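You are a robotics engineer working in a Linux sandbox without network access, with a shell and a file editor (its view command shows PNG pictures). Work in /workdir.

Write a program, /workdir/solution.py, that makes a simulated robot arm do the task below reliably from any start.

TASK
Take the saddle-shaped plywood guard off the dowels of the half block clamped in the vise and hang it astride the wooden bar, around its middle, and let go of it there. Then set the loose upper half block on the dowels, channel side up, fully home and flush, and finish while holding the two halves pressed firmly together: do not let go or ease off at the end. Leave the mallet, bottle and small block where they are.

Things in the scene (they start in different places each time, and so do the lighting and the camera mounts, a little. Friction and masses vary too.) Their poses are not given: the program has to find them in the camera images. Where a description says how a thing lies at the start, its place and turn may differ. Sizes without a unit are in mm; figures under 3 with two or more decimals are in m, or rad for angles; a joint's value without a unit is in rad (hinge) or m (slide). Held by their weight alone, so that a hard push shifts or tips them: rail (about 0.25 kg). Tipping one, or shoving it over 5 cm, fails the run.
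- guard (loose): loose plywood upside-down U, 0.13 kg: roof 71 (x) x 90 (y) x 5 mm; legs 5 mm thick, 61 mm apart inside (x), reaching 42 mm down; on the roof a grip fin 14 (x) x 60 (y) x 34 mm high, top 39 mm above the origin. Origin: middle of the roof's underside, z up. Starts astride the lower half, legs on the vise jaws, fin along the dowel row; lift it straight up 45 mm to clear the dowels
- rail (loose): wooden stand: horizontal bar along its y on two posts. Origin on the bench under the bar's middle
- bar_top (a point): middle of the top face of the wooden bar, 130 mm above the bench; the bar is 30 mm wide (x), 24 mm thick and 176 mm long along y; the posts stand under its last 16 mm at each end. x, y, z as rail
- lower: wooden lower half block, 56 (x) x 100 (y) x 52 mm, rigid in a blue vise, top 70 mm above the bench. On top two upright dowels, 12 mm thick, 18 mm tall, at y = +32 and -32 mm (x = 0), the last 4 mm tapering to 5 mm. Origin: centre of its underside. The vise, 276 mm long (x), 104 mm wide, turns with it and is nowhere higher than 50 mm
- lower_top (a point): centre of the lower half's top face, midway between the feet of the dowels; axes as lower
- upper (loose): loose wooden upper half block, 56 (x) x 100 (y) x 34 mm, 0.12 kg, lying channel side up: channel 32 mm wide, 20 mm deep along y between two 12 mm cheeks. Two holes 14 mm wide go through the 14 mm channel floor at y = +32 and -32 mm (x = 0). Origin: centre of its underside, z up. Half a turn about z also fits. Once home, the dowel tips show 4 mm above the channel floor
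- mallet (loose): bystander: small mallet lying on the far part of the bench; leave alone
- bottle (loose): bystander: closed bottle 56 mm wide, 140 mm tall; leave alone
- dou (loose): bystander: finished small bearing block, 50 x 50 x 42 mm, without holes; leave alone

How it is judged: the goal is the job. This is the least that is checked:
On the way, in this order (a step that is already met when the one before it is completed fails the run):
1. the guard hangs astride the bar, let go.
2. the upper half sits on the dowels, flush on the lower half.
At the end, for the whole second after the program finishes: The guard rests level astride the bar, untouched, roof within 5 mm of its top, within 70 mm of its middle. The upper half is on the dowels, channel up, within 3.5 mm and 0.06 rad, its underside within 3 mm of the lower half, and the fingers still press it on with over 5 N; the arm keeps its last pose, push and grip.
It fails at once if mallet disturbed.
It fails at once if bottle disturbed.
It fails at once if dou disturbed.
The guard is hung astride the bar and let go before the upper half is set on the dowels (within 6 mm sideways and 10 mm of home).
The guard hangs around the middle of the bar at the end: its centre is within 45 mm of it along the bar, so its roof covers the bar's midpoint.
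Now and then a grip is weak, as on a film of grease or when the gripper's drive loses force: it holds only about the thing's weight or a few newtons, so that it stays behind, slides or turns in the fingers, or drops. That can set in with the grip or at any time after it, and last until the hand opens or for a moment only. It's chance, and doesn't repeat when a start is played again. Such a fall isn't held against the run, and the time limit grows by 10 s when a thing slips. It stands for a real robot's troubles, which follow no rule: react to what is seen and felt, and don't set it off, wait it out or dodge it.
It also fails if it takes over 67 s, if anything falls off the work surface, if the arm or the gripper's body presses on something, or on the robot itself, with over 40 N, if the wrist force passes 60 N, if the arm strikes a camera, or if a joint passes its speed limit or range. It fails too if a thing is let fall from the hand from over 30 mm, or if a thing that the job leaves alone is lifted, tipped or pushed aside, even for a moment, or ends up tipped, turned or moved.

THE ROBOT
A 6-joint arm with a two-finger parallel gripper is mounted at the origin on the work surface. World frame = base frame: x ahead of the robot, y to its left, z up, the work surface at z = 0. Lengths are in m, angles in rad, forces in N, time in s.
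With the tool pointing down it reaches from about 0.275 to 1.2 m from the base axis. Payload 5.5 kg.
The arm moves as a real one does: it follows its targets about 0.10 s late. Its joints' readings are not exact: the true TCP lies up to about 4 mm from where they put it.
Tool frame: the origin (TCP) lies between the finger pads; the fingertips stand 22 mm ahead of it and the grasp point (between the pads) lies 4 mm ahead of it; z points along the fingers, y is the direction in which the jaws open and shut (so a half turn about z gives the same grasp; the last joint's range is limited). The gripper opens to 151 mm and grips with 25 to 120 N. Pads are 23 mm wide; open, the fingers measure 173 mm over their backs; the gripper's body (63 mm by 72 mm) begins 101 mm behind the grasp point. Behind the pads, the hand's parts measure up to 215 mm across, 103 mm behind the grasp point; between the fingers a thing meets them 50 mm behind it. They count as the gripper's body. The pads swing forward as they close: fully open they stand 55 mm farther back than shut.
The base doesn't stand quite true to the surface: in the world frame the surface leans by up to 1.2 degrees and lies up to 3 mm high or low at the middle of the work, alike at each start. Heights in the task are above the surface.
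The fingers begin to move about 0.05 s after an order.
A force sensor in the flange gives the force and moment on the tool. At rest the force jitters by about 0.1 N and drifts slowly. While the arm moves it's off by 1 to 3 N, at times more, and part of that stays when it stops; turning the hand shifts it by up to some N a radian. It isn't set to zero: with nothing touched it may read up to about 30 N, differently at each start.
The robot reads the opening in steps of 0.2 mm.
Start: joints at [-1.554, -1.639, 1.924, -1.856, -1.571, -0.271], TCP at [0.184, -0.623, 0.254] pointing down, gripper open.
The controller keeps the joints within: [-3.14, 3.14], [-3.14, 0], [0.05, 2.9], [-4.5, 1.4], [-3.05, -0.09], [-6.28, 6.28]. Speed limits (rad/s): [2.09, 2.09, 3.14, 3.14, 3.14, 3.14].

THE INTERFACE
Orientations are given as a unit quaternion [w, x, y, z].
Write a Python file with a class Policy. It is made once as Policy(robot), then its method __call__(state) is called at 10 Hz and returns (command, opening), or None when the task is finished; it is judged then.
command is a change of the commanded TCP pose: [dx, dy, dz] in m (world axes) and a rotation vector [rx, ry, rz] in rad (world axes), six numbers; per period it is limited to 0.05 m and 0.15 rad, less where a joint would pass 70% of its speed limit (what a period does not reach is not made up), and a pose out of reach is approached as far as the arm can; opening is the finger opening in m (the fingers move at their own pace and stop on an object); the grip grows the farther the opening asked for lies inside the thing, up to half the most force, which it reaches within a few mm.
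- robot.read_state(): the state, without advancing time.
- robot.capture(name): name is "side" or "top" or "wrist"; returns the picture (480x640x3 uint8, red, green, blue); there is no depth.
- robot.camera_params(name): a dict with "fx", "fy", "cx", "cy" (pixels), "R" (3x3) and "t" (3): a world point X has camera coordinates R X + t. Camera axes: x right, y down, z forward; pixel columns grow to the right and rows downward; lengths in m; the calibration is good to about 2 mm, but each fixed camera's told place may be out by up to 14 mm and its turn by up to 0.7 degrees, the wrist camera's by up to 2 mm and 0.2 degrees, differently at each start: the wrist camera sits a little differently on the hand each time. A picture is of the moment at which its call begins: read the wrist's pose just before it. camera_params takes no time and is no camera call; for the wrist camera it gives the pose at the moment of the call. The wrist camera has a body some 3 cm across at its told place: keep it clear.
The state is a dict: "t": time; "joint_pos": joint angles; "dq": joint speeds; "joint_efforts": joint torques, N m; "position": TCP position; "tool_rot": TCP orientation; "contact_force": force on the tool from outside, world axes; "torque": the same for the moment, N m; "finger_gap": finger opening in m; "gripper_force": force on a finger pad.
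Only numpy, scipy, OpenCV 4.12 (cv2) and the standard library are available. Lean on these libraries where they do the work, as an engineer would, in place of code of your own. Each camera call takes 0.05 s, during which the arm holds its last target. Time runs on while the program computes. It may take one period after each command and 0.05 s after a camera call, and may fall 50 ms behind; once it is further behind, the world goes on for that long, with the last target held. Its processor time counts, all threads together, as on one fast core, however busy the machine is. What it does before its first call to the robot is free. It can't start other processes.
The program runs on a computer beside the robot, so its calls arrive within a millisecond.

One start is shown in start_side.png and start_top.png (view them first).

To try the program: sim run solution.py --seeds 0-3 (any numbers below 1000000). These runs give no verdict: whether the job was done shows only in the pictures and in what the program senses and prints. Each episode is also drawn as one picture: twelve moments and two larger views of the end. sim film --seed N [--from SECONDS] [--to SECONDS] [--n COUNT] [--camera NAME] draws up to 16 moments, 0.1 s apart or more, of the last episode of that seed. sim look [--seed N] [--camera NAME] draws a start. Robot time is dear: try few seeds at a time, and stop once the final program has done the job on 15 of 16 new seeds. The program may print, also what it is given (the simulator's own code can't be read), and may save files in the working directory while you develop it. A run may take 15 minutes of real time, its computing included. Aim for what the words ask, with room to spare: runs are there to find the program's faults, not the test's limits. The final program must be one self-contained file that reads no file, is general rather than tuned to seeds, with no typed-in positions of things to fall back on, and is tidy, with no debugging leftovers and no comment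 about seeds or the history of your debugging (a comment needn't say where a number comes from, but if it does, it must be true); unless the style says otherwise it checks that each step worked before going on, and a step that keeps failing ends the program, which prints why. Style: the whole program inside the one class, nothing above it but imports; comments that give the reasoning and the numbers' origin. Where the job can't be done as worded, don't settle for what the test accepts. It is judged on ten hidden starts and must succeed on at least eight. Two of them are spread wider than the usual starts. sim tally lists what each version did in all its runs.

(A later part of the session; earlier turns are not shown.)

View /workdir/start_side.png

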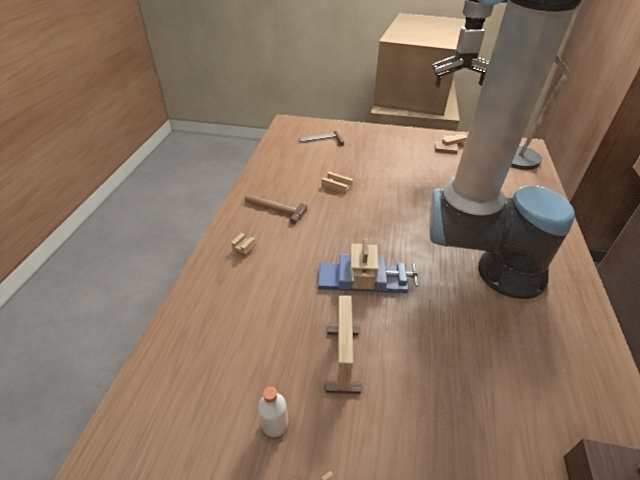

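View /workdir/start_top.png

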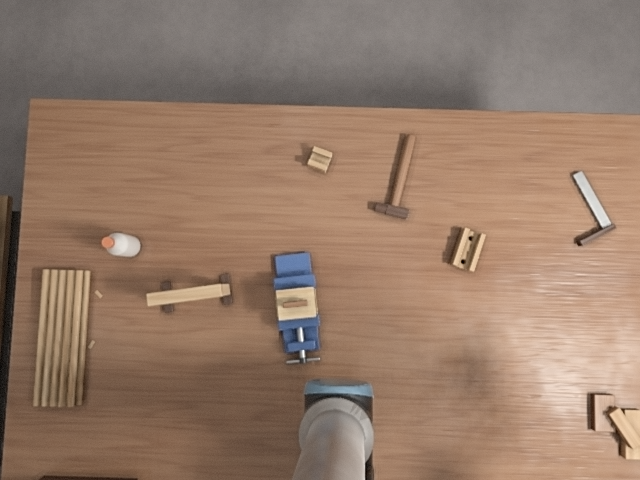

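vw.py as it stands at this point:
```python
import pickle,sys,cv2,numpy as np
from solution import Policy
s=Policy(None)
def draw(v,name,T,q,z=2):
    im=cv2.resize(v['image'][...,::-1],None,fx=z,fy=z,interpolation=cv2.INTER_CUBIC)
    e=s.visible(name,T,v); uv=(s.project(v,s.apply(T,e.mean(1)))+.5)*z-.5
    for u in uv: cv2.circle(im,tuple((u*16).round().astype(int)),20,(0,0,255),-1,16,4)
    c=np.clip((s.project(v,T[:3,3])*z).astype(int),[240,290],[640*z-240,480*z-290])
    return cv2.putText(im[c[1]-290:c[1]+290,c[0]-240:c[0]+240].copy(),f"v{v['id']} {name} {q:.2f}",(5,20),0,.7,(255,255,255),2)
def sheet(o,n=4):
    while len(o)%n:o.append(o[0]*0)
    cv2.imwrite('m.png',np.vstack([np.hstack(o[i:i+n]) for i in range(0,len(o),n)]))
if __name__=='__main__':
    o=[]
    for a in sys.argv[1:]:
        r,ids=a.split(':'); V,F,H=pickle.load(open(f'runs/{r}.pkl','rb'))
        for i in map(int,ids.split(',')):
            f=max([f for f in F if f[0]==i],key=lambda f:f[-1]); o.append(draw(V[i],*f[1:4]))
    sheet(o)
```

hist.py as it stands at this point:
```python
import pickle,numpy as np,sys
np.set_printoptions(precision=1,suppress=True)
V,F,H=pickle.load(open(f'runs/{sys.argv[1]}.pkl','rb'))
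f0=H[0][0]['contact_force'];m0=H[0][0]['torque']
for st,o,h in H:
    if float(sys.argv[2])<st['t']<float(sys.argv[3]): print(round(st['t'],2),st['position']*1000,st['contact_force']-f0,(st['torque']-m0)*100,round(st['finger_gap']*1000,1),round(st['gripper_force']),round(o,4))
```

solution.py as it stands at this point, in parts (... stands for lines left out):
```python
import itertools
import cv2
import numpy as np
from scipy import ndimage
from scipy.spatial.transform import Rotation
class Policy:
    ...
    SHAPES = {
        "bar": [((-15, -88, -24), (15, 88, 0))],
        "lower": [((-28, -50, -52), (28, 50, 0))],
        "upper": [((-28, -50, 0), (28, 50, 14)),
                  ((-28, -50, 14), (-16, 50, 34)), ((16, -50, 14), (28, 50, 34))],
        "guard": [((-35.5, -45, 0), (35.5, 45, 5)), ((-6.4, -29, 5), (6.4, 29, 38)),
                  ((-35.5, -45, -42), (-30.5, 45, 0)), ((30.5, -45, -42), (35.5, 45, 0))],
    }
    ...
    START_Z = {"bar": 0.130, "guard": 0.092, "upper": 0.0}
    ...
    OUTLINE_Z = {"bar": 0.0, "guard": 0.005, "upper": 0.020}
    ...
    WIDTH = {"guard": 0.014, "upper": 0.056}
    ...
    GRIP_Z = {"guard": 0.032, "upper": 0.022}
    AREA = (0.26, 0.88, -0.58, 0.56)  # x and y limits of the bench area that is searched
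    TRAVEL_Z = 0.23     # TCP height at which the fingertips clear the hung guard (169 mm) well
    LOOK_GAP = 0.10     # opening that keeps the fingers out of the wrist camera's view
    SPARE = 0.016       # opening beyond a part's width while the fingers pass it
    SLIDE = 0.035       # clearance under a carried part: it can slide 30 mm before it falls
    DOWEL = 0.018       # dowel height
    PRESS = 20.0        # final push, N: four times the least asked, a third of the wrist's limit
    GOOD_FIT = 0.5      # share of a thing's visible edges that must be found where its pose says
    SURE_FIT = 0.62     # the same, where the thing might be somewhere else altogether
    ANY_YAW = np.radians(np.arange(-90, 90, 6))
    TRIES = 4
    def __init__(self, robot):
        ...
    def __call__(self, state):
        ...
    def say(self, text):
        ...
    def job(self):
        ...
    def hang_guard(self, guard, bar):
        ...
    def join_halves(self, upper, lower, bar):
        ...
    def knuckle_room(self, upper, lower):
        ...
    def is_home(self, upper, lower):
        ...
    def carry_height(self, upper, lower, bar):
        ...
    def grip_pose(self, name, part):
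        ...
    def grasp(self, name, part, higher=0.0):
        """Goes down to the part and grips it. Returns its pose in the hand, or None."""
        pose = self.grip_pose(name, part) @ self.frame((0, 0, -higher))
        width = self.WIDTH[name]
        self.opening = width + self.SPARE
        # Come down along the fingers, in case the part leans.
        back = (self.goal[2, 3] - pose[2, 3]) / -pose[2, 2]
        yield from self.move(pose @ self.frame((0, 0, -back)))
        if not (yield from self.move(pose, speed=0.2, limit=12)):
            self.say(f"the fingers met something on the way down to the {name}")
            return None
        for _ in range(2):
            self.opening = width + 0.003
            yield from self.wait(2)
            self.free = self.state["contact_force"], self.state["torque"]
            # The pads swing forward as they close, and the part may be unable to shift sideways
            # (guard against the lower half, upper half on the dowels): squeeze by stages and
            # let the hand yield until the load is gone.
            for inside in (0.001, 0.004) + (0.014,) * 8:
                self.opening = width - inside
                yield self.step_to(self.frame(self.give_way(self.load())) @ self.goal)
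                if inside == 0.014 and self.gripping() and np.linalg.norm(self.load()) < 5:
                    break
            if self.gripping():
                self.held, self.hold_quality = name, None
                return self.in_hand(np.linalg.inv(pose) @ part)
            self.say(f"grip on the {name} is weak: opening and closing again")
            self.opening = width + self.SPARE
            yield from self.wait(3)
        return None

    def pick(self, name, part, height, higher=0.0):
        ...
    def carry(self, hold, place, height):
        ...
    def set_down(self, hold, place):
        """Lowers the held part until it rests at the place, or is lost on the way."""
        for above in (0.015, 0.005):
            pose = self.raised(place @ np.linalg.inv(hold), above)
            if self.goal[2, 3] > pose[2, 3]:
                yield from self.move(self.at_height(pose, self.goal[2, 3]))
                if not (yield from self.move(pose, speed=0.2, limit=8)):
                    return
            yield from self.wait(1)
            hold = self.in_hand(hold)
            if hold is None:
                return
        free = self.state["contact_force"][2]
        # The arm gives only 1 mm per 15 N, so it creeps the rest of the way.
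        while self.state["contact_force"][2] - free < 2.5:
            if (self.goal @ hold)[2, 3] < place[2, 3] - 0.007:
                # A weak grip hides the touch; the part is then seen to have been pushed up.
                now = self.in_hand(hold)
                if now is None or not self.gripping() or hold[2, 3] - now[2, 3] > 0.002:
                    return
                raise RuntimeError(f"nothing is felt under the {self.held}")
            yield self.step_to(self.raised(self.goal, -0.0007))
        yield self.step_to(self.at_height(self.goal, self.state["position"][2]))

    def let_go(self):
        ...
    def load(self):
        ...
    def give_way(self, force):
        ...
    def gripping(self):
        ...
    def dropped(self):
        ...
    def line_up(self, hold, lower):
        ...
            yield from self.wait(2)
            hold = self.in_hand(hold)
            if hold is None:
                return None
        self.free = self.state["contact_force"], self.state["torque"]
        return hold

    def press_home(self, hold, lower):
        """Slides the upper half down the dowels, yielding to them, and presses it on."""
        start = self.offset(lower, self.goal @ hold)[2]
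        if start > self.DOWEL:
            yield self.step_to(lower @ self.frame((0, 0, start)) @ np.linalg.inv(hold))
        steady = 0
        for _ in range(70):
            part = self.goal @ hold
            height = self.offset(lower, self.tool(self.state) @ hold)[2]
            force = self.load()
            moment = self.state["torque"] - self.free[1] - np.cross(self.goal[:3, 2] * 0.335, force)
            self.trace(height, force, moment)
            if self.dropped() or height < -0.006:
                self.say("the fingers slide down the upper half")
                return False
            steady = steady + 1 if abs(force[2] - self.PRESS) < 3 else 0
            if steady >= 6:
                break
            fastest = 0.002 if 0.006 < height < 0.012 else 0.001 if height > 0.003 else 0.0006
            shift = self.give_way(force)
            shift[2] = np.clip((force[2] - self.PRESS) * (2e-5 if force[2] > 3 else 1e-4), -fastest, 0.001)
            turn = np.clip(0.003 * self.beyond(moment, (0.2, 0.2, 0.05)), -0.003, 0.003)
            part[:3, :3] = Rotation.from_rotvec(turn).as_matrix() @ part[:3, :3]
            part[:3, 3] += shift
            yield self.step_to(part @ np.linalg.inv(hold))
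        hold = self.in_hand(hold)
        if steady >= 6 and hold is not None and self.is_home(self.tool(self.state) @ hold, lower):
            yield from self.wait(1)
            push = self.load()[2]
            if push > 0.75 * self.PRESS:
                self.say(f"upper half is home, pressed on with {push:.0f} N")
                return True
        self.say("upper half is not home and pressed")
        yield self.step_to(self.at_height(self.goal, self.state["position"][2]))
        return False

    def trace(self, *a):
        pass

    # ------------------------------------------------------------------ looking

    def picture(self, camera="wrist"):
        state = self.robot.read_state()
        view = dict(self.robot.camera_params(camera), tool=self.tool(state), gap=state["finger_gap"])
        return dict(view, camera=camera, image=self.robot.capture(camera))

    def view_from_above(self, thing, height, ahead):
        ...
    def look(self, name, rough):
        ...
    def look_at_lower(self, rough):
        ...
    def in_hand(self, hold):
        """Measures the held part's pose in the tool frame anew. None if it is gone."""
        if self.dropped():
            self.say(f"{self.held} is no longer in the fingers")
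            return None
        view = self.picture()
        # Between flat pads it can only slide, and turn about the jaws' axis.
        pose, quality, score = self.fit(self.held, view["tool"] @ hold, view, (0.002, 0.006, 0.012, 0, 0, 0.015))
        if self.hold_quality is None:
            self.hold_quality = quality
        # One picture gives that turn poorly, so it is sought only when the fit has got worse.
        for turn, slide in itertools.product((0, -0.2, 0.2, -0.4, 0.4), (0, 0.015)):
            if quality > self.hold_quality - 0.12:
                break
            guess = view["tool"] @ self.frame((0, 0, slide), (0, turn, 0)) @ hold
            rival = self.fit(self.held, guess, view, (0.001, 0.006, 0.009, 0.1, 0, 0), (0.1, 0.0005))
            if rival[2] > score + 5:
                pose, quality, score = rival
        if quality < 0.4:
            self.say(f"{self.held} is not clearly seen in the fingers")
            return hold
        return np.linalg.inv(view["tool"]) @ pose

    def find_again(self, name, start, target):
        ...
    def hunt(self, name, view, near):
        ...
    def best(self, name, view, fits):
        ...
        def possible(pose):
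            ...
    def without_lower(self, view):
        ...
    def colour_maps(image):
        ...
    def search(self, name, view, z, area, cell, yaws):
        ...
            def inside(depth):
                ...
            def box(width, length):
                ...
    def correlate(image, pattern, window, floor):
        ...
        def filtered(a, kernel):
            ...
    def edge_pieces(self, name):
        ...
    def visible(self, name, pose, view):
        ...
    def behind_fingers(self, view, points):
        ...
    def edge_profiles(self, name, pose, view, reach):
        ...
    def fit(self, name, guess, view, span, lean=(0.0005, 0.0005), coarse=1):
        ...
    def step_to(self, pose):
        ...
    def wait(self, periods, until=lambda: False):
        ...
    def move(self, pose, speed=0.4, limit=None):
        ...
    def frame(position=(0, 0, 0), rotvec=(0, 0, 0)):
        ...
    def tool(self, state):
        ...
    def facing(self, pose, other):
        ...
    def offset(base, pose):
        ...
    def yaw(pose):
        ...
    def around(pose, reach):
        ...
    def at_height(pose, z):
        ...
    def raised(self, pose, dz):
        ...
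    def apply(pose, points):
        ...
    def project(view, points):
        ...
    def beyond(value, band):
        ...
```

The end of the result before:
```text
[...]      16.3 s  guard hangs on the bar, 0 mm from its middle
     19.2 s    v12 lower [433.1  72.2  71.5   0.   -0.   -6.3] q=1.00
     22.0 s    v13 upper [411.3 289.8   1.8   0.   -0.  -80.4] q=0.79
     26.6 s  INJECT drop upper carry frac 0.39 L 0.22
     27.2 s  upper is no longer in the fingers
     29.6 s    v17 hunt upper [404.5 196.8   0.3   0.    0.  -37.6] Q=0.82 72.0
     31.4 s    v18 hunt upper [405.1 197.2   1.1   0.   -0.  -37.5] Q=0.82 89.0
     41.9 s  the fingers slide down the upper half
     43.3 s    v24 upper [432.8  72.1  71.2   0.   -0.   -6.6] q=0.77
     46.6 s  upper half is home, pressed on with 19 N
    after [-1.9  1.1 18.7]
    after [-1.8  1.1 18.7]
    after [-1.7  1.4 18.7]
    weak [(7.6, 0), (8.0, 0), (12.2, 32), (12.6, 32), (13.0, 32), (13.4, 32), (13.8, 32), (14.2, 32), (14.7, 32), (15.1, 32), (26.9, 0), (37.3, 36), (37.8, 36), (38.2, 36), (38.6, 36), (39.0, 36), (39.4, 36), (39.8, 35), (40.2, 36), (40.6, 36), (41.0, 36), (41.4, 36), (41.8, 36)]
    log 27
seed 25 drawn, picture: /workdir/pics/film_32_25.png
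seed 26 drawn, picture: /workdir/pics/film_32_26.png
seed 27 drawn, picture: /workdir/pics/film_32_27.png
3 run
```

```bash
cd /workdir; python3 - <<'E'
from vw import *
V,F,H=pickle.load(open('runs/25.pkl','rb'))
np.set_printoptions(precision=1,suppress=True)
n=np.linalg.inv(s.grip_pose('guard',np.eye(4)))
for f in F:
    if f[0]>=10: o=s.offset(V[f[0]]['tool']@n,f[2]); print(f[0],o[:3]*1000,np.degrees(o[3:]),round(f[3],2),f[4])
E
python3 hist.py 25 18.5 20; python3 vw.py 25:10,11,12,14
```

View /workdir/m.png

```text
10 [ 1.6 -1.7  6.2] [ 0.  -0.  -0.4] 0.58 27.5
11 [-0.1 -0.1 -1.4] [0.  0.  0.1] 0.71 44.0
12 [-0.1 -0.1 -1.3] [-0.   0.   0.1] 0.74 47.0
13 [-0.1 -0.1 -1.4] [-0.  0.  0.] 0.75 48.5
14 [-0.3  0.1 -2. ] [-0.   0.   0.1] 0.74 47.0
18.59 [ 583.  -227.9  204.5] [ 0.1  0.3 -0.7] [-16.8 100.   -4.6] 29.9 0 0.03
18.69 [ 588.9 -227.   186.6] [-0.1  1.7 -0.3] [-15.7 101.   -3.7] 29.9 0 0.03
18.79 [ 594.4 -226.1  169.5] [ 0.8  0.4 -0. ] [-17.  101.3  -4.2] 29.9 0 0.03
18.89 [ 599.2 -225.3  154.7] [ 1.2  0.3 -0.6] [-16.8 102.9  -4.1] 29.9 0 0.03
18.99 [ 602.8 -224.7  143.2] [ 0.2  0.6 -0.1] [-15.2 101.7  -5.7] 29.9 0 0.03
19.09 [ 605.1 -224.3  136.1] [ 0.6  0.2 -0.9] [-17.3 101.1  -5.2] 29.9 0 0.03
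19.19 [ 606.1 -224.1  133.2] [ 1.   0.1 -0.6] [-17.2 101.   -4.6] 23.7 0 0.017
19.29 [ 606.3 -224.2  132.8] [ 0.3 -0.   0.3] [-16.9 100.   -4.4] 16.9 0 0.017
19.39 [ 606.4 -224.2  132.8] [-0.   0.3  2.3] [-6.5 98.9 -1.2] 13.5 12 0.013
19.49 [ 606.7 -224.4  133.1] [-1.1  0.8  4. ] [ 17.4 103.1   7.7] 11.5 51 0.01
19.59 [ 606.7 -224.4  133.2] [-0.7  0.6  4.2] [ 8.7 86.2  5. ] 11.1 60 0.0
19.74 [ 606.4 -224.2  133.8] [-0.2  0.1 -2.4] [-17.3 124.1  -2.2] 11.1 60 0.0
19.84 [ 606.1 -224.   138.3] [ 1.4 -0.8 -3. ] [-22.  124.3  -3.9] 11.1 60 0.0
19.94 [ 606.1 -224.   149. ] [ 1.8  0.2 -3.4] [-21.7 121.1  -5.1] 11.1 60 0.0
```

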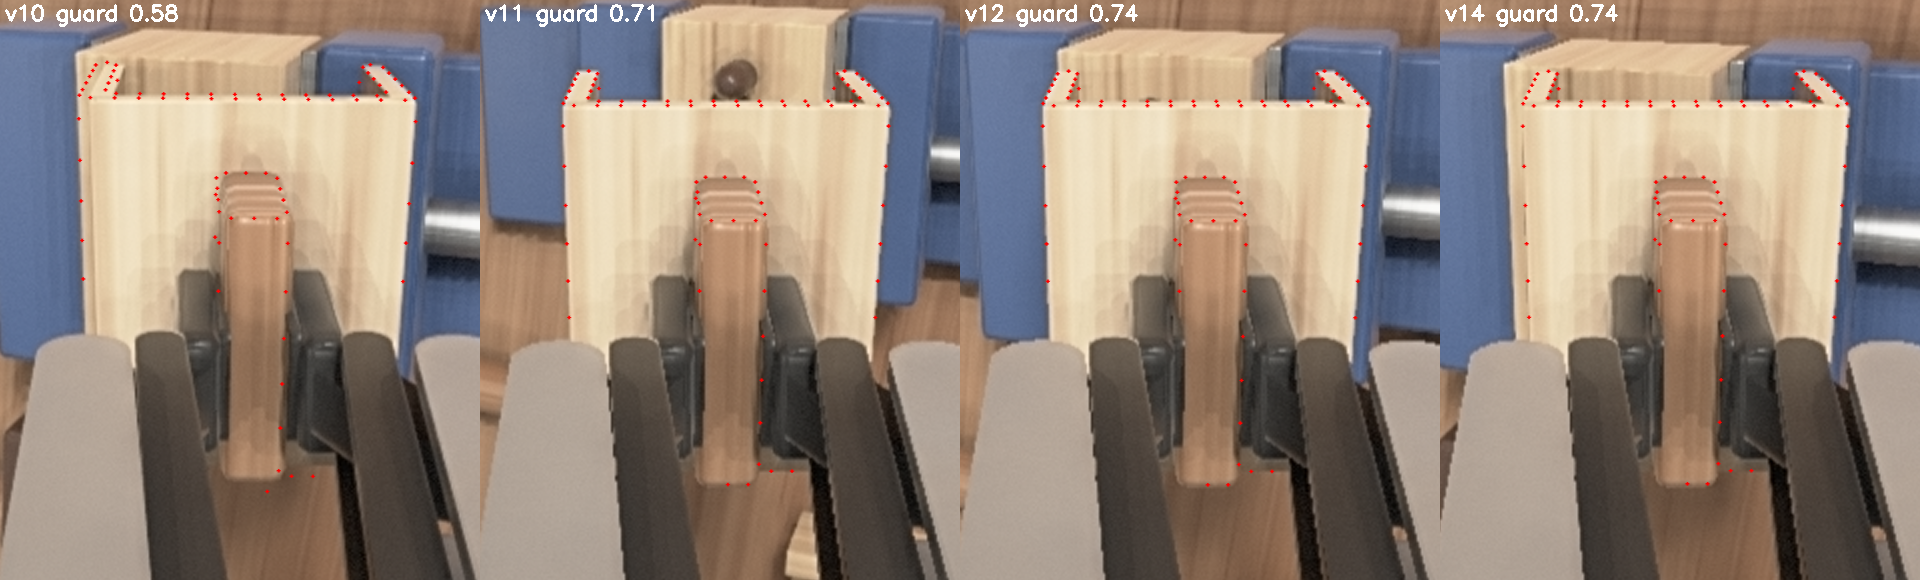

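```bash
cd /workdir; python3 - <<'E'
s=open('solution.py').read()
def rep(a,b):
    global s
    assert s.count(a)>=1,a
    s=s.replace(a,b)
rep('''                self.held, self.hold_quality = name, None
                return self.in_hand(np.linalg.inv(pose) @ part)
''','''                self.held, self.last_held = name, self.state["position"]
                # The jaws have only centred it, so the search can be narrow.
                view = self.picture()
                part, self.hold_quality, _ = self.fit(name, part, view, (0.0024, 0.0012, 0, 0, 0, 0.015))
                return np.linalg.inv(view["tool"]) @ part
''')
rep('''        if self.hold_quality is None:
            self.hold_quality = quality
''','')
rep("place[2, 3] - 0.007:","place[2, 3] - 0.012:")
rep("TRIES = 4","TRIES = 5")
a=s.index("    def press_home"); b=s.index("    # ------------------------------------------------------------------ looking")
s=s[:a]+'''    def press_home(self, hold, lower):
        """Slides the upper half down the dowels, yielding to them, and presses it on.
        Returns True once it is seen to be home and the push is felt to last."""
        start = self.offset(lower, self.goal @ hold)[2]
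        if start > self.DOWEL:
            yield self.step_to(lower @ self.frame((0, 0, start)) @ np.linalg.inv(hold))
        steady = 0
        for _ in range(70):
            height = self.offset(lower, self.tool(self.state) @ hold)[2]
            if self.dropped() or height < -0.006 or (height < 0 and not self.gripping()):
                self.say("the grip is too weak to press")
                return False
            force = self.load()
            steady = steady + 1 if abs(force[2] - self.PRESS) < 3 else 0
            if steady == 6:
                break
            # Slow where it may meet the dowel tips, and slower where it meets the lower half.
            fastest = 0.002 if 0.006 < height < 0.012 else 0.001 if height > 0.003 else 0.0006
            shift = self.give_way(force)
            shift[2] = np.clip((force[2] - self.PRESS) * (2e-5 if force[2] > 3 else 1e-4), -fastest, 0.001)
            # Turning with the moment about its underside beds it flat. The sensor's origin is
            # about 0.335 m above that, going by the ratio of moment to side force in contact.
            moment = self.state["torque"] - self.free[1] - np.cross(0.335 * self.goal[:3, 2], force)
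            turn = np.clip(0.003 * self.beyond(moment, (0.2, 0.2, 0.05)), -0.003, 0.003)
            part = self.goal @ hold
            part[:3, :3] = Rotation.from_rotvec(turn).as_matrix() @ part[:3, :3]
            part[:3, 3] += shift
            yield self.step_to(part @ np.linalg.inv(hold))
        hold = self.in_hand(hold)
        if steady == 6 and hold is not None and self.is_home(self.tool(self.state) @ hold, lower):
            yield from self.wait(1)
            if self.load()[2] > 0.75 * self.PRESS and self.gripping():
                self.say(f"upper half is home, pressed on with {self.load()[2]:.0f} N")
                return True
        self.say("upper half is not home and pressed")
        yield self.step_to(self.at_height(self.goal, self.state["position"][2]))
        return False

'''+s[b:]
open('solution.py','w').write(s)
E
cat solution.py
```

```text
import itertools

import cv2
import numpy as np
from scipy import ndimage
from scipy.spatial.transform import Rotation


class Policy:
    """Hangs the guard on the bar, then sets the upper half on the dowels and presses it home.

    The overhead camera says roughly where things are. The wrist camera measures each of them
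    by fitting its known edges, and measures the held part in the same way, so the errors of the
    camera mount and of the arm cancel between part and target. The last millimetres go by force.

    Poses are 4x4 matrices. Everything that moves the arm is a generator of one command a period.
    """

    # The things as boxes (two opposite corners, mm) in their own frames, from the task's sizes.
    # Of the bar and the lower half only the top face is used. The guard's fin has rounded edges,
    # which show up to 1 mm inside its stated size.
    SHAPES = {
        "bar": [((-15, -88, -24), (15, 88, 0))],
        "lower": [((-28, -50, -52), (28, 50, 0))],
        "upper": [((-28, -50, 0), (28, 50, 14)),
                  ((-28, -50, 14), (-16, 50, 34)), ((16, -50, 14), (28, 50, 34))],
        "guard": [((-35.5, -45, 0), (35.5, 45, 5)), ((-6.4, -29, 5), (6.4, 29, 38)),
                  ((-35.5, -45, -42), (-30.5, 45, 0)), ((30.5, -45, -42), (35.5, 45, 0))],
    }
    # Height of each origin above the bench at the start (guard: 42 mm legs on 50 mm jaws).
    START_Z = {"bar": 0.130, "guard": 0.092, "upper": 0.0}
    # Height above its origin at which a thing's outline is sought in a plan view.
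    OUTLINE_Z = {"bar": 0.0, "guard": 0.005, "upper": 0.020}
    # Width between the pads: the guard's fin, the upper half's cheeks.
    WIDTH = {"guard": 0.014, "upper": 0.056}
    # TCP above the part's origin: a deep grip that leaves the fingertips 5 mm above roof or bench.
    GRIP_Z = {"guard": 0.032, "upper": 0.022}

    AREA = (0.26, 0.88, -0.58, 0.56)  # x and y limits of the bench area that is searched
    TRAVEL_Z = 0.23     # TCP height at which the fingertips clear the hung guard (169 mm) well
    LOOK_GAP = 0.10     # opening that keeps the fingers out of the wrist camera's view
    SPARE = 0.016       # opening beyond a part's width while the fingers pass it
    SLIDE = 0.035       # clearance under a carried part: it can slide 30 mm before it falls
    DOWEL = 0.018       # dowel height
    PRESS = 20.0        # final push, N: four times the least asked, a third of the wrist's limit
    GOOD_FIT = 0.5      # share of a thing's visible edges that must be found where its pose says
    SURE_FIT = 0.62     # the same, where the thing might be somewhere else altogether
    ANY_YAW = np.radians(np.arange(-90, 90, 6))
    TRIES = 5

    def __init__(self, robot):
        cv2.setNumThreads(1)
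        self.robot = robot
        self.boxes = {name: np.array(b) / 1000 for name, b in self.SHAPES.items()}
        self.edges = {name: self.edge_pieces(name) for name in self.boxes}
        self.state = None
        self.goal = None        # the commanded TCP pose
        self.opening = self.LOOK_GAP
        self.held = None        # name of the part in the fingers
        self.hold_quality = None  # how well it fitted the picture when it was gripped
        self.free = None        # force and moment readings with nothing touched
        self.lower = None       # pose of the lower half's top face
        self.last_held = None   # where the TCP was when a grip was last felt to be sound
        self.script = self.job()

    def __call__(self, state):
        self.state = state
        if self.held and self.gripping():
            self.last_held = state["position"]
        try:
            return next(self.script), self.opening
        except StopIteration:
            return None
        except RuntimeError as why:
            self.say(f"stopped: {why}")
            return None

    def say(self, text):
        print(f"{self.state['t']:5.1f} s  {text}")

    # ------------------------------------------------------------------ the job

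    def job(self):
        self.goal = self.tool(self.state)
        top = self.picture("top")
        rough = {}
        for name, z in self.START_Z.items():
            rough[name], score = self.search(name, top, z, self.AREA, 0.004, self.ANY_YAW)
            if score < 0.4:
                raise RuntimeError(f"the overhead camera does not show the {name}")

        # Each pose is kept in the half-turn variant nearest to the vise's, so the hand turns little
        # and looks at a target from the same side from which it later comes to it.
        bar = yield from self.look("bar", self.facing(rough["bar"], rough["guard"]))
        guard = yield from self.look("guard", rough["guard"])
        self.lower = guard @ self.frame((0, 0, -0.022))     # roof at 92 mm, top face at 70 mm
        bar = yield from self.hang_guard(guard, bar)
        self.lower = yield from self.look_at_lower(self.lower)
        upper = yield from self.look("upper", self.facing(rough["upper"], self.lower))
        yield from self.join_halves(upper, self.lower, bar)

    def hang_guard(self, guard, bar):
        """Hangs the guard on the middle of the bar. Returns the bar's latest pose."""
        for _ in range(self.TRIES):
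            # The legs hang 42 mm below the roof and must pass over the bar.
            height = bar[2, 3] + 0.042 + self.SLIDE
            hold = yield from self.pick("guard", guard, height)
            if hold is not None:
                hold = yield from self.carry(hold, bar, height)
            if hold is not None:
                yield from self.set_down(hold, bar)
            before, guard = guard, (yield from self.find_again("guard", guard, bar))
            off = self.offset(bar, guard)
            # Level, this near the bar's top and with the bar between its legs, it can only be hanging.
            if np.all(abs(off) < (0.008, 0.020, 0.010, 0.08, 0.08, 0.15)):
                self.say(f"guard hangs on the bar, {abs(off[1]) * 1000:.0f} mm from its middle")
                return bar
            self.say("guard is not on the middle of the bar: taking it again")
            if np.linalg.norm(guard[:3, 3] - before[:3, 3]) > 0.02 and guard[2, 3] < bar[2, 3] - 0.02:
                bar = yield from self.look("bar", bar)      # its fall may have shifted the rail
        raise RuntimeError("the guard could not be hung on the bar")

    def join_halves(self, upper, lower, bar):
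        """Sets the upper half on the dowels and ends pressing it on."""
        for _ in range(self.TRIES):
            if self.is_home(upper, lower):
                hold = yield from self.grasp("upper", upper)
            else:
                height = self.carry_height(upper, lower, bar)
                hold = yield from self.pick("upper", upper, height, self.knuckle_room(upper, lower))
                if hold is not None:
                    hold = yield from self.carry(hold, lower, height)
                if hold is not None:
                    hold = yield from self.line_up(hold, lower)
            if hold is not None and (yield from self.press_home(hold, lower)):
                return
            upper = yield from self.find_again("upper", upper, lower)
        raise RuntimeError("the upper half could not be pressed home")

    def knuckle_room(self, upper, lower):
        """How much higher to grip the upper half when it lies close beside the lower one.
        The fingers' knuckles stand out 70 mm, about 10 mm below the level of the lower half's top."""
        hand = np.array(list(itertools.product(np.linspace(-0.07, 0.07, 8), (-0.02, 0.02), (0,))))
        near = abs(self.apply(np.linalg.inv(lower) @ upper, hand)[:, :2]) < (0.028 + 0.008, 0.050 + 0.008)
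        return 0.011 if near.all(1).any() and upper[2, 3] < lower[2, 3] - 0.04 else 0.0

    def is_home(self, upper, lower):
        """1 mm of play in the holes plus the camera's error sideways; flush within the error."""
        off = self.offset(lower, upper)
        return np.all(abs(off) < (0.003, 0.003, 0.005, 0.05, 0.05, 0.05))

    def carry_height(self, upper, lower, bar):
        """Just over the dowels, or over the hung guard where the way passes the rail."""
        way = self.apply(np.linalg.inv(bar), np.linspace(upper[:3, 3], lower[:3, 3], 40))
        # Half the guard's width and half the bar's length, each plus the part's half diagonal.
        if np.any((abs(way[:, 0]) < 0.036 + 0.07) & (abs(way[:, 1]) < 0.088 + 0.07)):
            return bar[2, 3] + 0.039 + self.SLIDE
        return max(lower[2, 3] + self.DOWEL + self.SLIDE, upper[2, 3] + self.SLIDE)

    # ------------------------------------------------------------------ handling a part

    def grip_pose(self, name, part):
        """TCP pose that grips the part from above: jaws along its x, wrist camera on its -y side."""
        return part @ self.frame((0, 0, self.GRIP_Z[name]), np.pi * np.sqrt(0.5) * np.array([1, -1, 0]))

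    def grasp(self, name, part, higher=0.0):
        """Goes down to the part and grips it. Returns its pose in the hand, or None."""
        pose = self.grip_pose(name, part) @ self.frame((0, 0, -higher))
        width = self.WIDTH[name]
        self.opening = width + self.SPARE
        # Come down along the fingers, in case the part leans.
        back = (self.goal[2, 3] - pose[2, 3]) / -pose[2, 2]
        yield from self.move(pose @ self.frame((0, 0, -back)))
        if not (yield from self.move(pose, speed=0.2, limit=12)):
            self.say(f"the fingers met something on the way down to the {name}")
            return None
        for _ in range(2):
            self.opening = width + 0.003
            yield from self.wait(2)
            self.free = self.state["contact_force"], self.state["torque"]
            # The pads swing forward as they close, and the part may be unable to shift sideways
            # (guard against the lower half, upper half on the dowels): squeeze by stages and
            # let the hand yield until the load is gone.
            for inside in (0.001, 0.004) + (0.014,) * 8:
                self.opening = width - inside
                yield self.step_to(self.frame(self.give_way(self.load())) @ self.goal)
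                if inside == 0.014 and self.gripping() and np.linalg.norm(self.load()) < 5:
                    break
            if self.gripping():
                self.held, self.last_held = name, self.state["position"]
                # The jaws have only centred it, so the search can be narrow.
                view = self.picture()
                part, self.hold_quality, _ = self.fit(name, part, view, (0.0024, 0.0012, 0, 0, 0, 0.015))
                return np.linalg.inv(view["tool"]) @ part
            self.say(f"grip on the {name} is weak: opening and closing again")
            self.opening = width + self.SPARE
            yield from self.wait(3)
        return None

    def pick(self, name, part, height, higher=0.0):
        """Grips the part and lifts it straight up. Returns its pose in the hand, or None."""
        hold = yield from self.grasp(name, part, higher)
        if hold is None:
            return None
        rest = self.goal @ hold
        lifted = yield from self.move(self.raised(self.goal, height - rest[2, 3]), speed=0.2, limit=20)
        now = self.in_hand(hold)
        if now is None:
            return None
        slip = self.offset(hold, now)
        if not lifted:
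            self.say(f"{name} caught on something: putting it back")
        elif np.linalg.norm(slip[:3]) > 0.004 or np.linalg.norm(slip[3:]) > 0.07 or not self.gripping():
            # Such a grip may not last the way, and here the part's own place is right below it.
            self.say(f"grip on the {name} is weak or slipping: putting it back")
        else:
            return now
        yield from self.set_down(now, rest)
        return None

    def carry(self, hold, place, height):
        """Brings the held part over the place. Returns its pose in the hand there, or None."""
        yield from self.move(self.at_height(place, height) @ np.linalg.inv(hold))
        return self.in_hand(hold)

    def set_down(self, hold, place):
        """Lowers the held part until it rests at the place, or is lost on the way."""
        for above in (0.015, 0.005):
            pose = self.raised(place @ np.linalg.inv(hold), above)
            if self.goal[2, 3] > pose[2, 3]:
                yield from self.move(self.at_height(pose, self.goal[2, 3]))
                if not (yield from self.move(pose, speed=0.2, limit=8)):
                    return
            yield from self.wait(1)
            hold = self.in_hand(hold)
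            if hold is None:
                return
        free = self.state["contact_force"][2]
        # The arm gives only 1 mm per 15 N, so it creeps the rest of the way.
        while self.state["contact_force"][2] - free < 2.5:
            if (self.goal @ hold)[2, 3] < place[2, 3] - 0.012:
                # A weak grip hides the touch; the part is then seen to have been pushed up.
                now = self.in_hand(hold)
                if now is None or not self.gripping() or hold[2, 3] - now[2, 3] > 0.002:
                    return
                raise RuntimeError(f"nothing is felt under the {self.held}")
            yield self.step_to(self.raised(self.goal, -0.0007))
        yield self.step_to(self.at_height(self.goal, self.state["position"][2]))

    def let_go(self):
        name, self.held = self.held, None
        if name:
            self.opening = self.WIDTH[name] + self.SPARE
            yield from self.wait(6, lambda: self.state["finger_gap"] > self.opening - 0.004)
            yield from self.wait(1)

    def load(self):
        return self.state["contact_force"] - self.free[0]

    def give_way(self, force):
        """A period's shift that takes off about a third of a load: the arm gives 1 mm per 15 N."""
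        return np.clip(2.5e-5 * self.beyond(force, 1.5), -0.0005, 0.0005)

    def gripping(self):
        """A sound grip has 60 N."""
        return self.state["gripper_force"] > 45

    def dropped(self):
        """The fingers have closed well past the width of the part they held."""
        return self.held is not None and self.state["finger_gap"] < self.WIDTH[self.held] - 0.008

    def line_up(self, hold, lower):
        """Brings the holes just above the dowel tips. Returns the pose in the hand, or None."""
        for gap in (0.012, 0.004):
            place = lower @ self.frame((0, 0, self.DOWEL + gap))
            yield from self.move(place @ np.linalg.inv(hold), speed=0.2)
            yield from self.wait(2)
            hold = self.in_hand(hold)
            if hold is None:
                return None
        self.free = self.state["contact_force"], self.state["torque"]
        return hold

    def press_home(self, hold, lower):
        """Slides the upper half down the dowels, yielding to them, and presses it on.
        Returns True once it is seen to be home and the push is felt to last."""
< truncated lines 287-463 >
...g, 1.4 * g - r - 0.4 * b, b - r]), (0, 0), 0.7)

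    def search(self, name, view, z, area, cell, yaws):
        """Best match of an upright thing's outline in a plan view. Returns its pose and score."""
        x0, x1, y0, y1 = area
        level = z + self.OUTLINE_Z[name]
        maps = self.colour_maps(view["image"])
        K = np.array([[view["fx"], 0, view["cx"]], [0, view["fy"], view["cy"]], [0, 0, 1]])
        H = K @ np.c_[view["R"][:, :2] * cell, view["R"] @ (x0, y0, level) + view["t"]]
        plan = cv2.warpPerspective(maps, H, (int((x1 - x0) / cell), int((y1 - y0) / cell)),
                                   flags=cv2.INTER_LINEAR | cv2.WARP_INVERSE_MAP, borderMode=cv2.BORDER_REPLICATE)
        clear = np.ones(plan.shape[:2], bool)
        if view["camera"] == "wrist":
            j, i = np.indices(clear.shape).reshape(2, -1)
            spots = np.c_[x0 + i * cell, y0 + j * cell, np.full(len(i), level)]
            clear = ~self.behind_fingers(view, spots).reshape(clear.shape)
        plan -= np.median(plan[clear][::16], axis=0)
        plan[~clear] = 0
        blue_or_grey = np.clip(plan[..., 2] / 0.3 - 1, 0, 1)
        pale = np.clip(plan[..., 1], -0.03, 0.15) * (1 - blue_or_grey)
        disc = cv2.getStructuringElement(cv2.MORPH_ELLIPSE, (int(0.026 / cell) | 1,) * 2)
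        dark_spots = cv2.morphologyEx(plan[..., 0], cv2.MORPH_BLACKHAT, disc)

        n = int((0.115 if name == "bar" else 0.075) / cell)
        gx, gy = np.meshgrid(*[np.arange(-n, n + 1) * cell] * 2)
        best, best_score = None, -1
        for yaw in yaws:
            x = abs(np.cos(yaw) * gx + np.sin(yaw) * gy)
            y = abs(np.cos(yaw) * gy - np.sin(yaw) * gx)

            def inside(depth):
                return np.clip(depth / cell + 0.5, 0, 1)

            def box(width, length):
                return inside(width / 2 - x) * inside(length / 2 - y)

            if name == "bar":
                score = self.correlate(pale, box(0.030, 0.176), box(0.060, 0.216), 0.0125)
            elif name == "guard":   # a pale roof around a darker fin
                score = self.correlate(pale, box(0.071, 0.090) - box(0.014, 0.060), box(0.10, 0.12), 0.0125)
            else:                   # the holes tell the upper half from the small block
                holes = inside(0.007 - np.hypot(x, y - 0.032))
                score = (self.correlate(pale, box(0.056, 0.100), box(0.086, 0.130), 0.0125)
                         + self.correlate(dark_spots, holes, box(0.030, 0.100), 0.15)) / 2
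            _, peak, _, (i, j) = cv2.minMaxLoc(score)
            if peak > best_score:
                best, best_score = self.frame((x0 + i * cell, y0 + j * cell, z), (0, 0, yaw)), peak
        return best, best_score

    @staticmethod
    def correlate(image, pattern, window, floor):
        """Normalised correlation within a window; contrast below `floor` counts as grain."""
        def filtered(a, kernel):
            return cv2.filter2D(a, -1, kernel.astype(np.float32), borderType=cv2.BORDER_CONSTANT)

        weight = window / window.sum()
        pattern = pattern - (weight * pattern).sum()
        kernel = weight * pattern / np.sqrt((weight * pattern ** 2).sum())
        variance = np.maximum(filtered(image ** 2, weight) - filtered(image, weight) ** 2, 0)
        return filtered(image, kernel) / np.sqrt(variance + floor ** 2)

    # ------------------------------------------------------------------ edge fit

    def edge_pieces(self, name):
        """The thing's edges, cut into short pieces: an array of (start, end) points."""
        boxes, pieces = self.boxes[name], []
        around = 2e-4 * np.array([(1, 1), (1, -1), (-1, 1), (-1, -1)])
        for box, k in itertools.product(boxes, range(3)):
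            across = [(k + 1) % 3, (k + 2) % 3]
            # The bar's rounded sides make it look too narrow; with few pieces along them, its
            # length decides the scale.
            # Edges along x are short and few, yet only they fix y: they get shorter pieces.
            count = 4 if name == "bar" else max(1, round((box[1, k] - box[0, k]) / (0.009 if k else 0.005)))
            cuts = np.linspace(box[0, k], box[1, k], count + 1)
            for corner, ends in itertools.product(itertools.product(*box[:, across].T), zip(cuts, cuts[1:])):
                piece = np.zeros((2, 3))
                piece[:, across], piece[:, k] = corner, ends
                probes = np.tile(piece.mean(0), (4, 1))
                probes[:, across] += around
                # A true edge has wood in one or three of the quadrants around it.
                solid = ((probes[:, None] > boxes[:, 0]) & (probes[:, None] < boxes[:, 1])).all(2).any(1)
                if solid.sum() % 2 and (name not in ("bar", "lower") or piece[:, 2].min() == 0):
                    pieces.append(piece)
        if name == "upper":
            a = np.linspace(0, 2 * np.pi, 11)
            for y in (-0.032, 0.032):
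                rim = np.c_[0.007 * np.cos(a), y + 0.007 * np.sin(a), np.full(len(a), 0.014)]
                pieces.extend(np.stack([rim[:-1], rim[1:]], 1))
        return np.array(pieces)

    def visible(self, name, pose, view):
        """The edge pieces that are hidden neither by the thing nor by the fingers."""
        middle = self.edges[name].mean(1)
        eye = -view["R"].T @ view["t"]
        ray = self.apply(np.linalg.inv(pose), eye) - middle
        cores = self.boxes[name] + [[5e-5], [-5e-5]]
        with np.errstate(divide="ignore"):
            t = (cores - middle[:, None, None]) / ray[:, None, None]
        hidden = (np.maximum(t.min(2).max(2), 0) < t.max(2).min(2)).any(1)
        return self.edges[name][~(hidden | self.behind_fingers(view, self.apply(pose, middle)))]

    def behind_fingers(self, view, points):
        """Which of the points the fingers may hide from the wrist camera."""
        # Where each line of sight crosses the fingers' near face (half a pad's width from the TCP).
        to_tool = np.linalg.inv(view["tool"])
        eye, points = self.apply(to_tool, -view["R"].T @ view["t"]), self.apply(to_tool, points)
        share = (0.012 - eye[0]) / (points[:, 0] - eye[0])
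        _, y, z = (eye + (points - eye) * share[:, None]).T
        # The pads swing back on 80 mm links (55 mm when fully open); the outline of pads and
        # links in that face was read off wrist pictures.
        half = view["gap"] / 2
        z = z + 0.08 - np.sqrt(0.08 ** 2 - half ** 2)
        between = abs(y) < np.interp(z, (-0.11, -0.03), (0.005, max(half - 0.004, 0.005)))
        finger = (z < -0.012) | ((z < 0.024) & (abs(y) < half + 0.016))
        return (share > 0) & (share < 1) & ~between & finger

    def edge_profiles(self, name, pose, view, reach):
        """Contrast across each visible piece at offsets up to `reach` pixels, in half pixels,
        and how far the piece moves across itself per unit of each of the six pose changes."""
        pieces = self.visible(name, pose, view)
        ends = self.project(view, self.apply(pose, pieces))
        keep = np.linalg.norm(ends[:, 1] - ends[:, 0], axis=1) > 4
        if keep.sum() < 12:
            return None
        middle, ends = pieces[keep].mean(1), ends[keep]
        along = ends[:, 1] - ends[:, 0]
        normal = along[:, ::-1] * (1, -1) / np.linalg.norm(along, axis=1, keepdims=True)
        offsets = np.arange(-reach - 1, reach + 1.1, 0.5)
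        spots = (ends[:, 0, None, None] + along[:, None, None] * np.linspace(0.1, 0.9, 6)[:, None, None]
                 + normal[:, None, None] * offsets[:, None])
        colour = cv2.remap(view["image"], spots.reshape(-1, len(offsets), 2).astype(np.float32), None,
                           cv2.INTER_LINEAR, borderMode=cv2.BORDER_REPLICATE)
        colour = colour.reshape(len(middle), 6, -1, 3).mean(1)
        slope = 2 * ndimage.gaussian_filter1d(colour, 1.4, axis=1, order=1)[:, 2:-2]
        # A change of hue counts extra: shadows and grain mostly change only the brightness.
        contrast = np.sqrt(slope.mean(2) ** 2 + 18 * slope.var(2))
        here = self.project(view, self.apply(pose, middle))
        contrast[(here < 4).any(1) | (here > (635, 475)).any(1)] = 0
        moved = [self.project(view, self.apply(pose @ self.frame(h[:3], h[3:]), middle)) for h in 1e-5 * np.eye(6)]
        return offsets[2:-2], contrast, ((moved - here) * normal).sum(2).T / 1e-5

    def fit(self, name, guess, view, span, lean=(0.0005, 0.0005), coarse=1):
        """Fits the thing's edges to the picture, within `span` (x, y, z and turns about them) of
        the guess; `lean` says how freely it may turn about x and y. Returns the pose, the share of
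        its visible edge pieces that were found, and a score for choosing between rival poses."""
        found = self.edge_profiles(name, guess, view, 20 * coarse)
        if found is None:
            return guess, 0.0, 0.0
        # First a grid, in steps that move the edges by about two pixels.
        offsets, contrast, motion = found
        steps = coarse * np.array((0.0012, 0.0012, 0.003, 0.05, 0.05, 0.015))
        axes = [np.arange(-round(s / h), round(s / h) + 1) * h for s, h in zip(span, steps)]
        grid = np.stack(np.meshgrid(*axes), -1).reshape(-1, 6)
        reward = ndimage.gaussian_filter1d(contrast / (contrast + 10), 1.5 * coarse, axis=1)
        index = np.clip((grid @ motion.T - offsets[0]) * 2 + 0.5, 0, len(offsets) - 1).astype(int)
        change = grid[reward[np.arange(len(reward)), index].sum(1).argmax()]
        pose = guess @ self.frame(change[:3], change[3:])

        # Then robust least squares on the nearest contrast peaks, in a narrowing band.
        prior = np.diag(1 / np.square((0.02, 0.02, 0.02, *lean, 0.2)))
        for reach, scale in ((4, 1.5), (3, 0.8), (2, 0.5), (2, 0.5)):
            found = self.edge_profiles(name, pose, view, reach)
            if found is None:
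                return guess, 0.0, 0.0
            offsets, contrast, motion = found
            inner = contrast[:, 1:-1]
            peaks = (inner >= contrast[:, :-2]) & (inner > contrast[:, 2:])
            i = (peaks * inner / (1 + (offsets[1:-1] / reach) ** 2)).argmax(1) + 1
            a, b, c = (contrast[np.arange(len(i)), i + k] for k in (-1, 0, 1))
            miss = offsets[i] + np.clip(0.25 * (a - c) / np.minimum(a - 2 * b + c, -1e-9), -0.25, 0.25)
            trust = peaks.any(1) * b ** 2 / (b ** 2 + 8 ** 2)
            pull = prior @ self.offset(guess, pose)
            change = np.zeros(6)
            for _ in range(5):
                weighted = motion.T * trust / (1 + ((miss - motion @ change) / scale) ** 2)
                change = np.linalg.solve(weighted @ motion + prior, weighted @ miss - pull)
            pose = pose @ self.frame(change[:3], change[3:])
        hit = (trust > 0.2) & (abs(miss - motion @ change) < 1)
        return pose, hit.mean(), hit.sum() - 0.5 * (~hit).sum()

    # ------------------------------------------------------------------ moving

    def step_to(self, pose):
        """The command that takes the commanded pose to `pose`."""
        turn = Rotation.from_matrix(pose[:3, :3] @ self.goal[:3, :3].T).as_rotvec()
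        command = np.r_[pose[:3, 3] - self.goal[:3, 3], turn]
        self.goal = self.frame(pose[:3, 3], Rotation.from_matrix(pose[:3, :3]).as_rotvec())
        return command

    def wait(self, periods, until=lambda: False):
        for _ in range(periods):
            yield np.zeros(6)
            if until():
                return True
        return False

    def move(self, pose, speed=0.4, limit=None):
        """Straight move with a smooth start and stop. Ends early, returning False, if the held
        part drops or the force changes by more than `limit`. With no limit given, nothing should
        be in the way, and a collision ends the program."""
        start = self.goal
        shift = pose[:3, 3] - start[:3, 3]
        turn = Rotation.from_matrix(pose[:3, :3] @ start[:3, :3].T).as_rotvec()
        length, angle = np.linalg.norm(shift), np.linalg.norm(turn)
        if length < 1e-4 and angle < 1e-3:
            return True
        # Base at most 1.1 rad/s and hand 1 rad/s: the controller then never shortens a step, so
        # the commanded pose stays known. Acceleration at most 1.2 m/s^2.
        radius = np.linalg.norm(np.linspace(start[:2, 3], pose[:2, 3], 20), axis=1).min()
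        time = max(np.pi / 2 * max(length / min(speed, 1.1 * radius), angle), np.pi * np.sqrt(length / 2.4))
        free = self.state["contact_force"]
        for share in (1 - np.cos(np.linspace(0, np.pi, int(np.ceil(time * 10)) + 1)[1:])) / 2:
            step = self.frame(rotvec=turn * share) @ start
            step[:3, 3] = start[:3, 3] + shift * share
            yield self.step_to(step)
            if self.dropped():
                return False
            # Turning the hand shifts the force reading by some newtons a radian.
            if np.linalg.norm(self.state["contact_force"] - free) > (limit or 25) + 5 * angle * share:
                yield self.step_to(self.tool(self.state))
                if limit is None:
                    raise RuntimeError("the hand ran into something")
                return False
        return True

    # ------------------------------------------------------------------ geometry

    @staticmethod
    def frame(position=(0, 0, 0), rotvec=(0, 0, 0)):
        pose = np.eye(4)
        pose[:3, :3] = cv2.Rodrigues(np.array(rotvec, float))[0]
        pose[:3, 3] = position
        return pose

    def tool(self, state):
        return self.frame(state["position"], Rotation.from_quat(np.roll(state["tool_rot"], -1)).as_rotvec())

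    def facing(self, pose, other):
        """All the things look the same after half a turn about z: the variant nearer to `other`."""
        return pose if pose[:3, 0] @ other[:3, 0] >= 0 else pose @ self.frame(rotvec=(0, 0, np.pi))

    @staticmethod
    def offset(base, pose):
        """Position and rotation vector of `pose` in the frame `base`."""
        relative = np.linalg.inv(base) @ pose
        return np.r_[relative[:3, 3], Rotation.from_matrix(relative[:3, :3]).as_rotvec()]

    @staticmethod
    def yaw(pose):
        return np.arctan2(pose[1, 0], pose[0, 0])

    @staticmethod
    def around(pose, reach):
        x, y = pose[:2, 3]
        return x - reach, x + reach, y - reach, y + reach

    @staticmethod
    def at_height(pose, z):
        pose = pose.copy()
        pose[2, 3] = z
        return pose

    def raised(self, pose, dz):
        return self.at_height(pose, pose[2, 3] + dz)

    @staticmethod
    def apply(pose, points):
        return points @ pose[:3, :3].T + pose[:3, 3]

    @staticmethod
    def project(view, points):
        seen = points @ view["R"].T + view["t"]
        return seen[..., :2] / seen[..., 2:] * (view["fx"], view["fy"]) + (view["cx"], view["cy"])

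    @staticmethod
    def beyond(value, band):
        return value - np.clip(value, np.negative(band), band)
```

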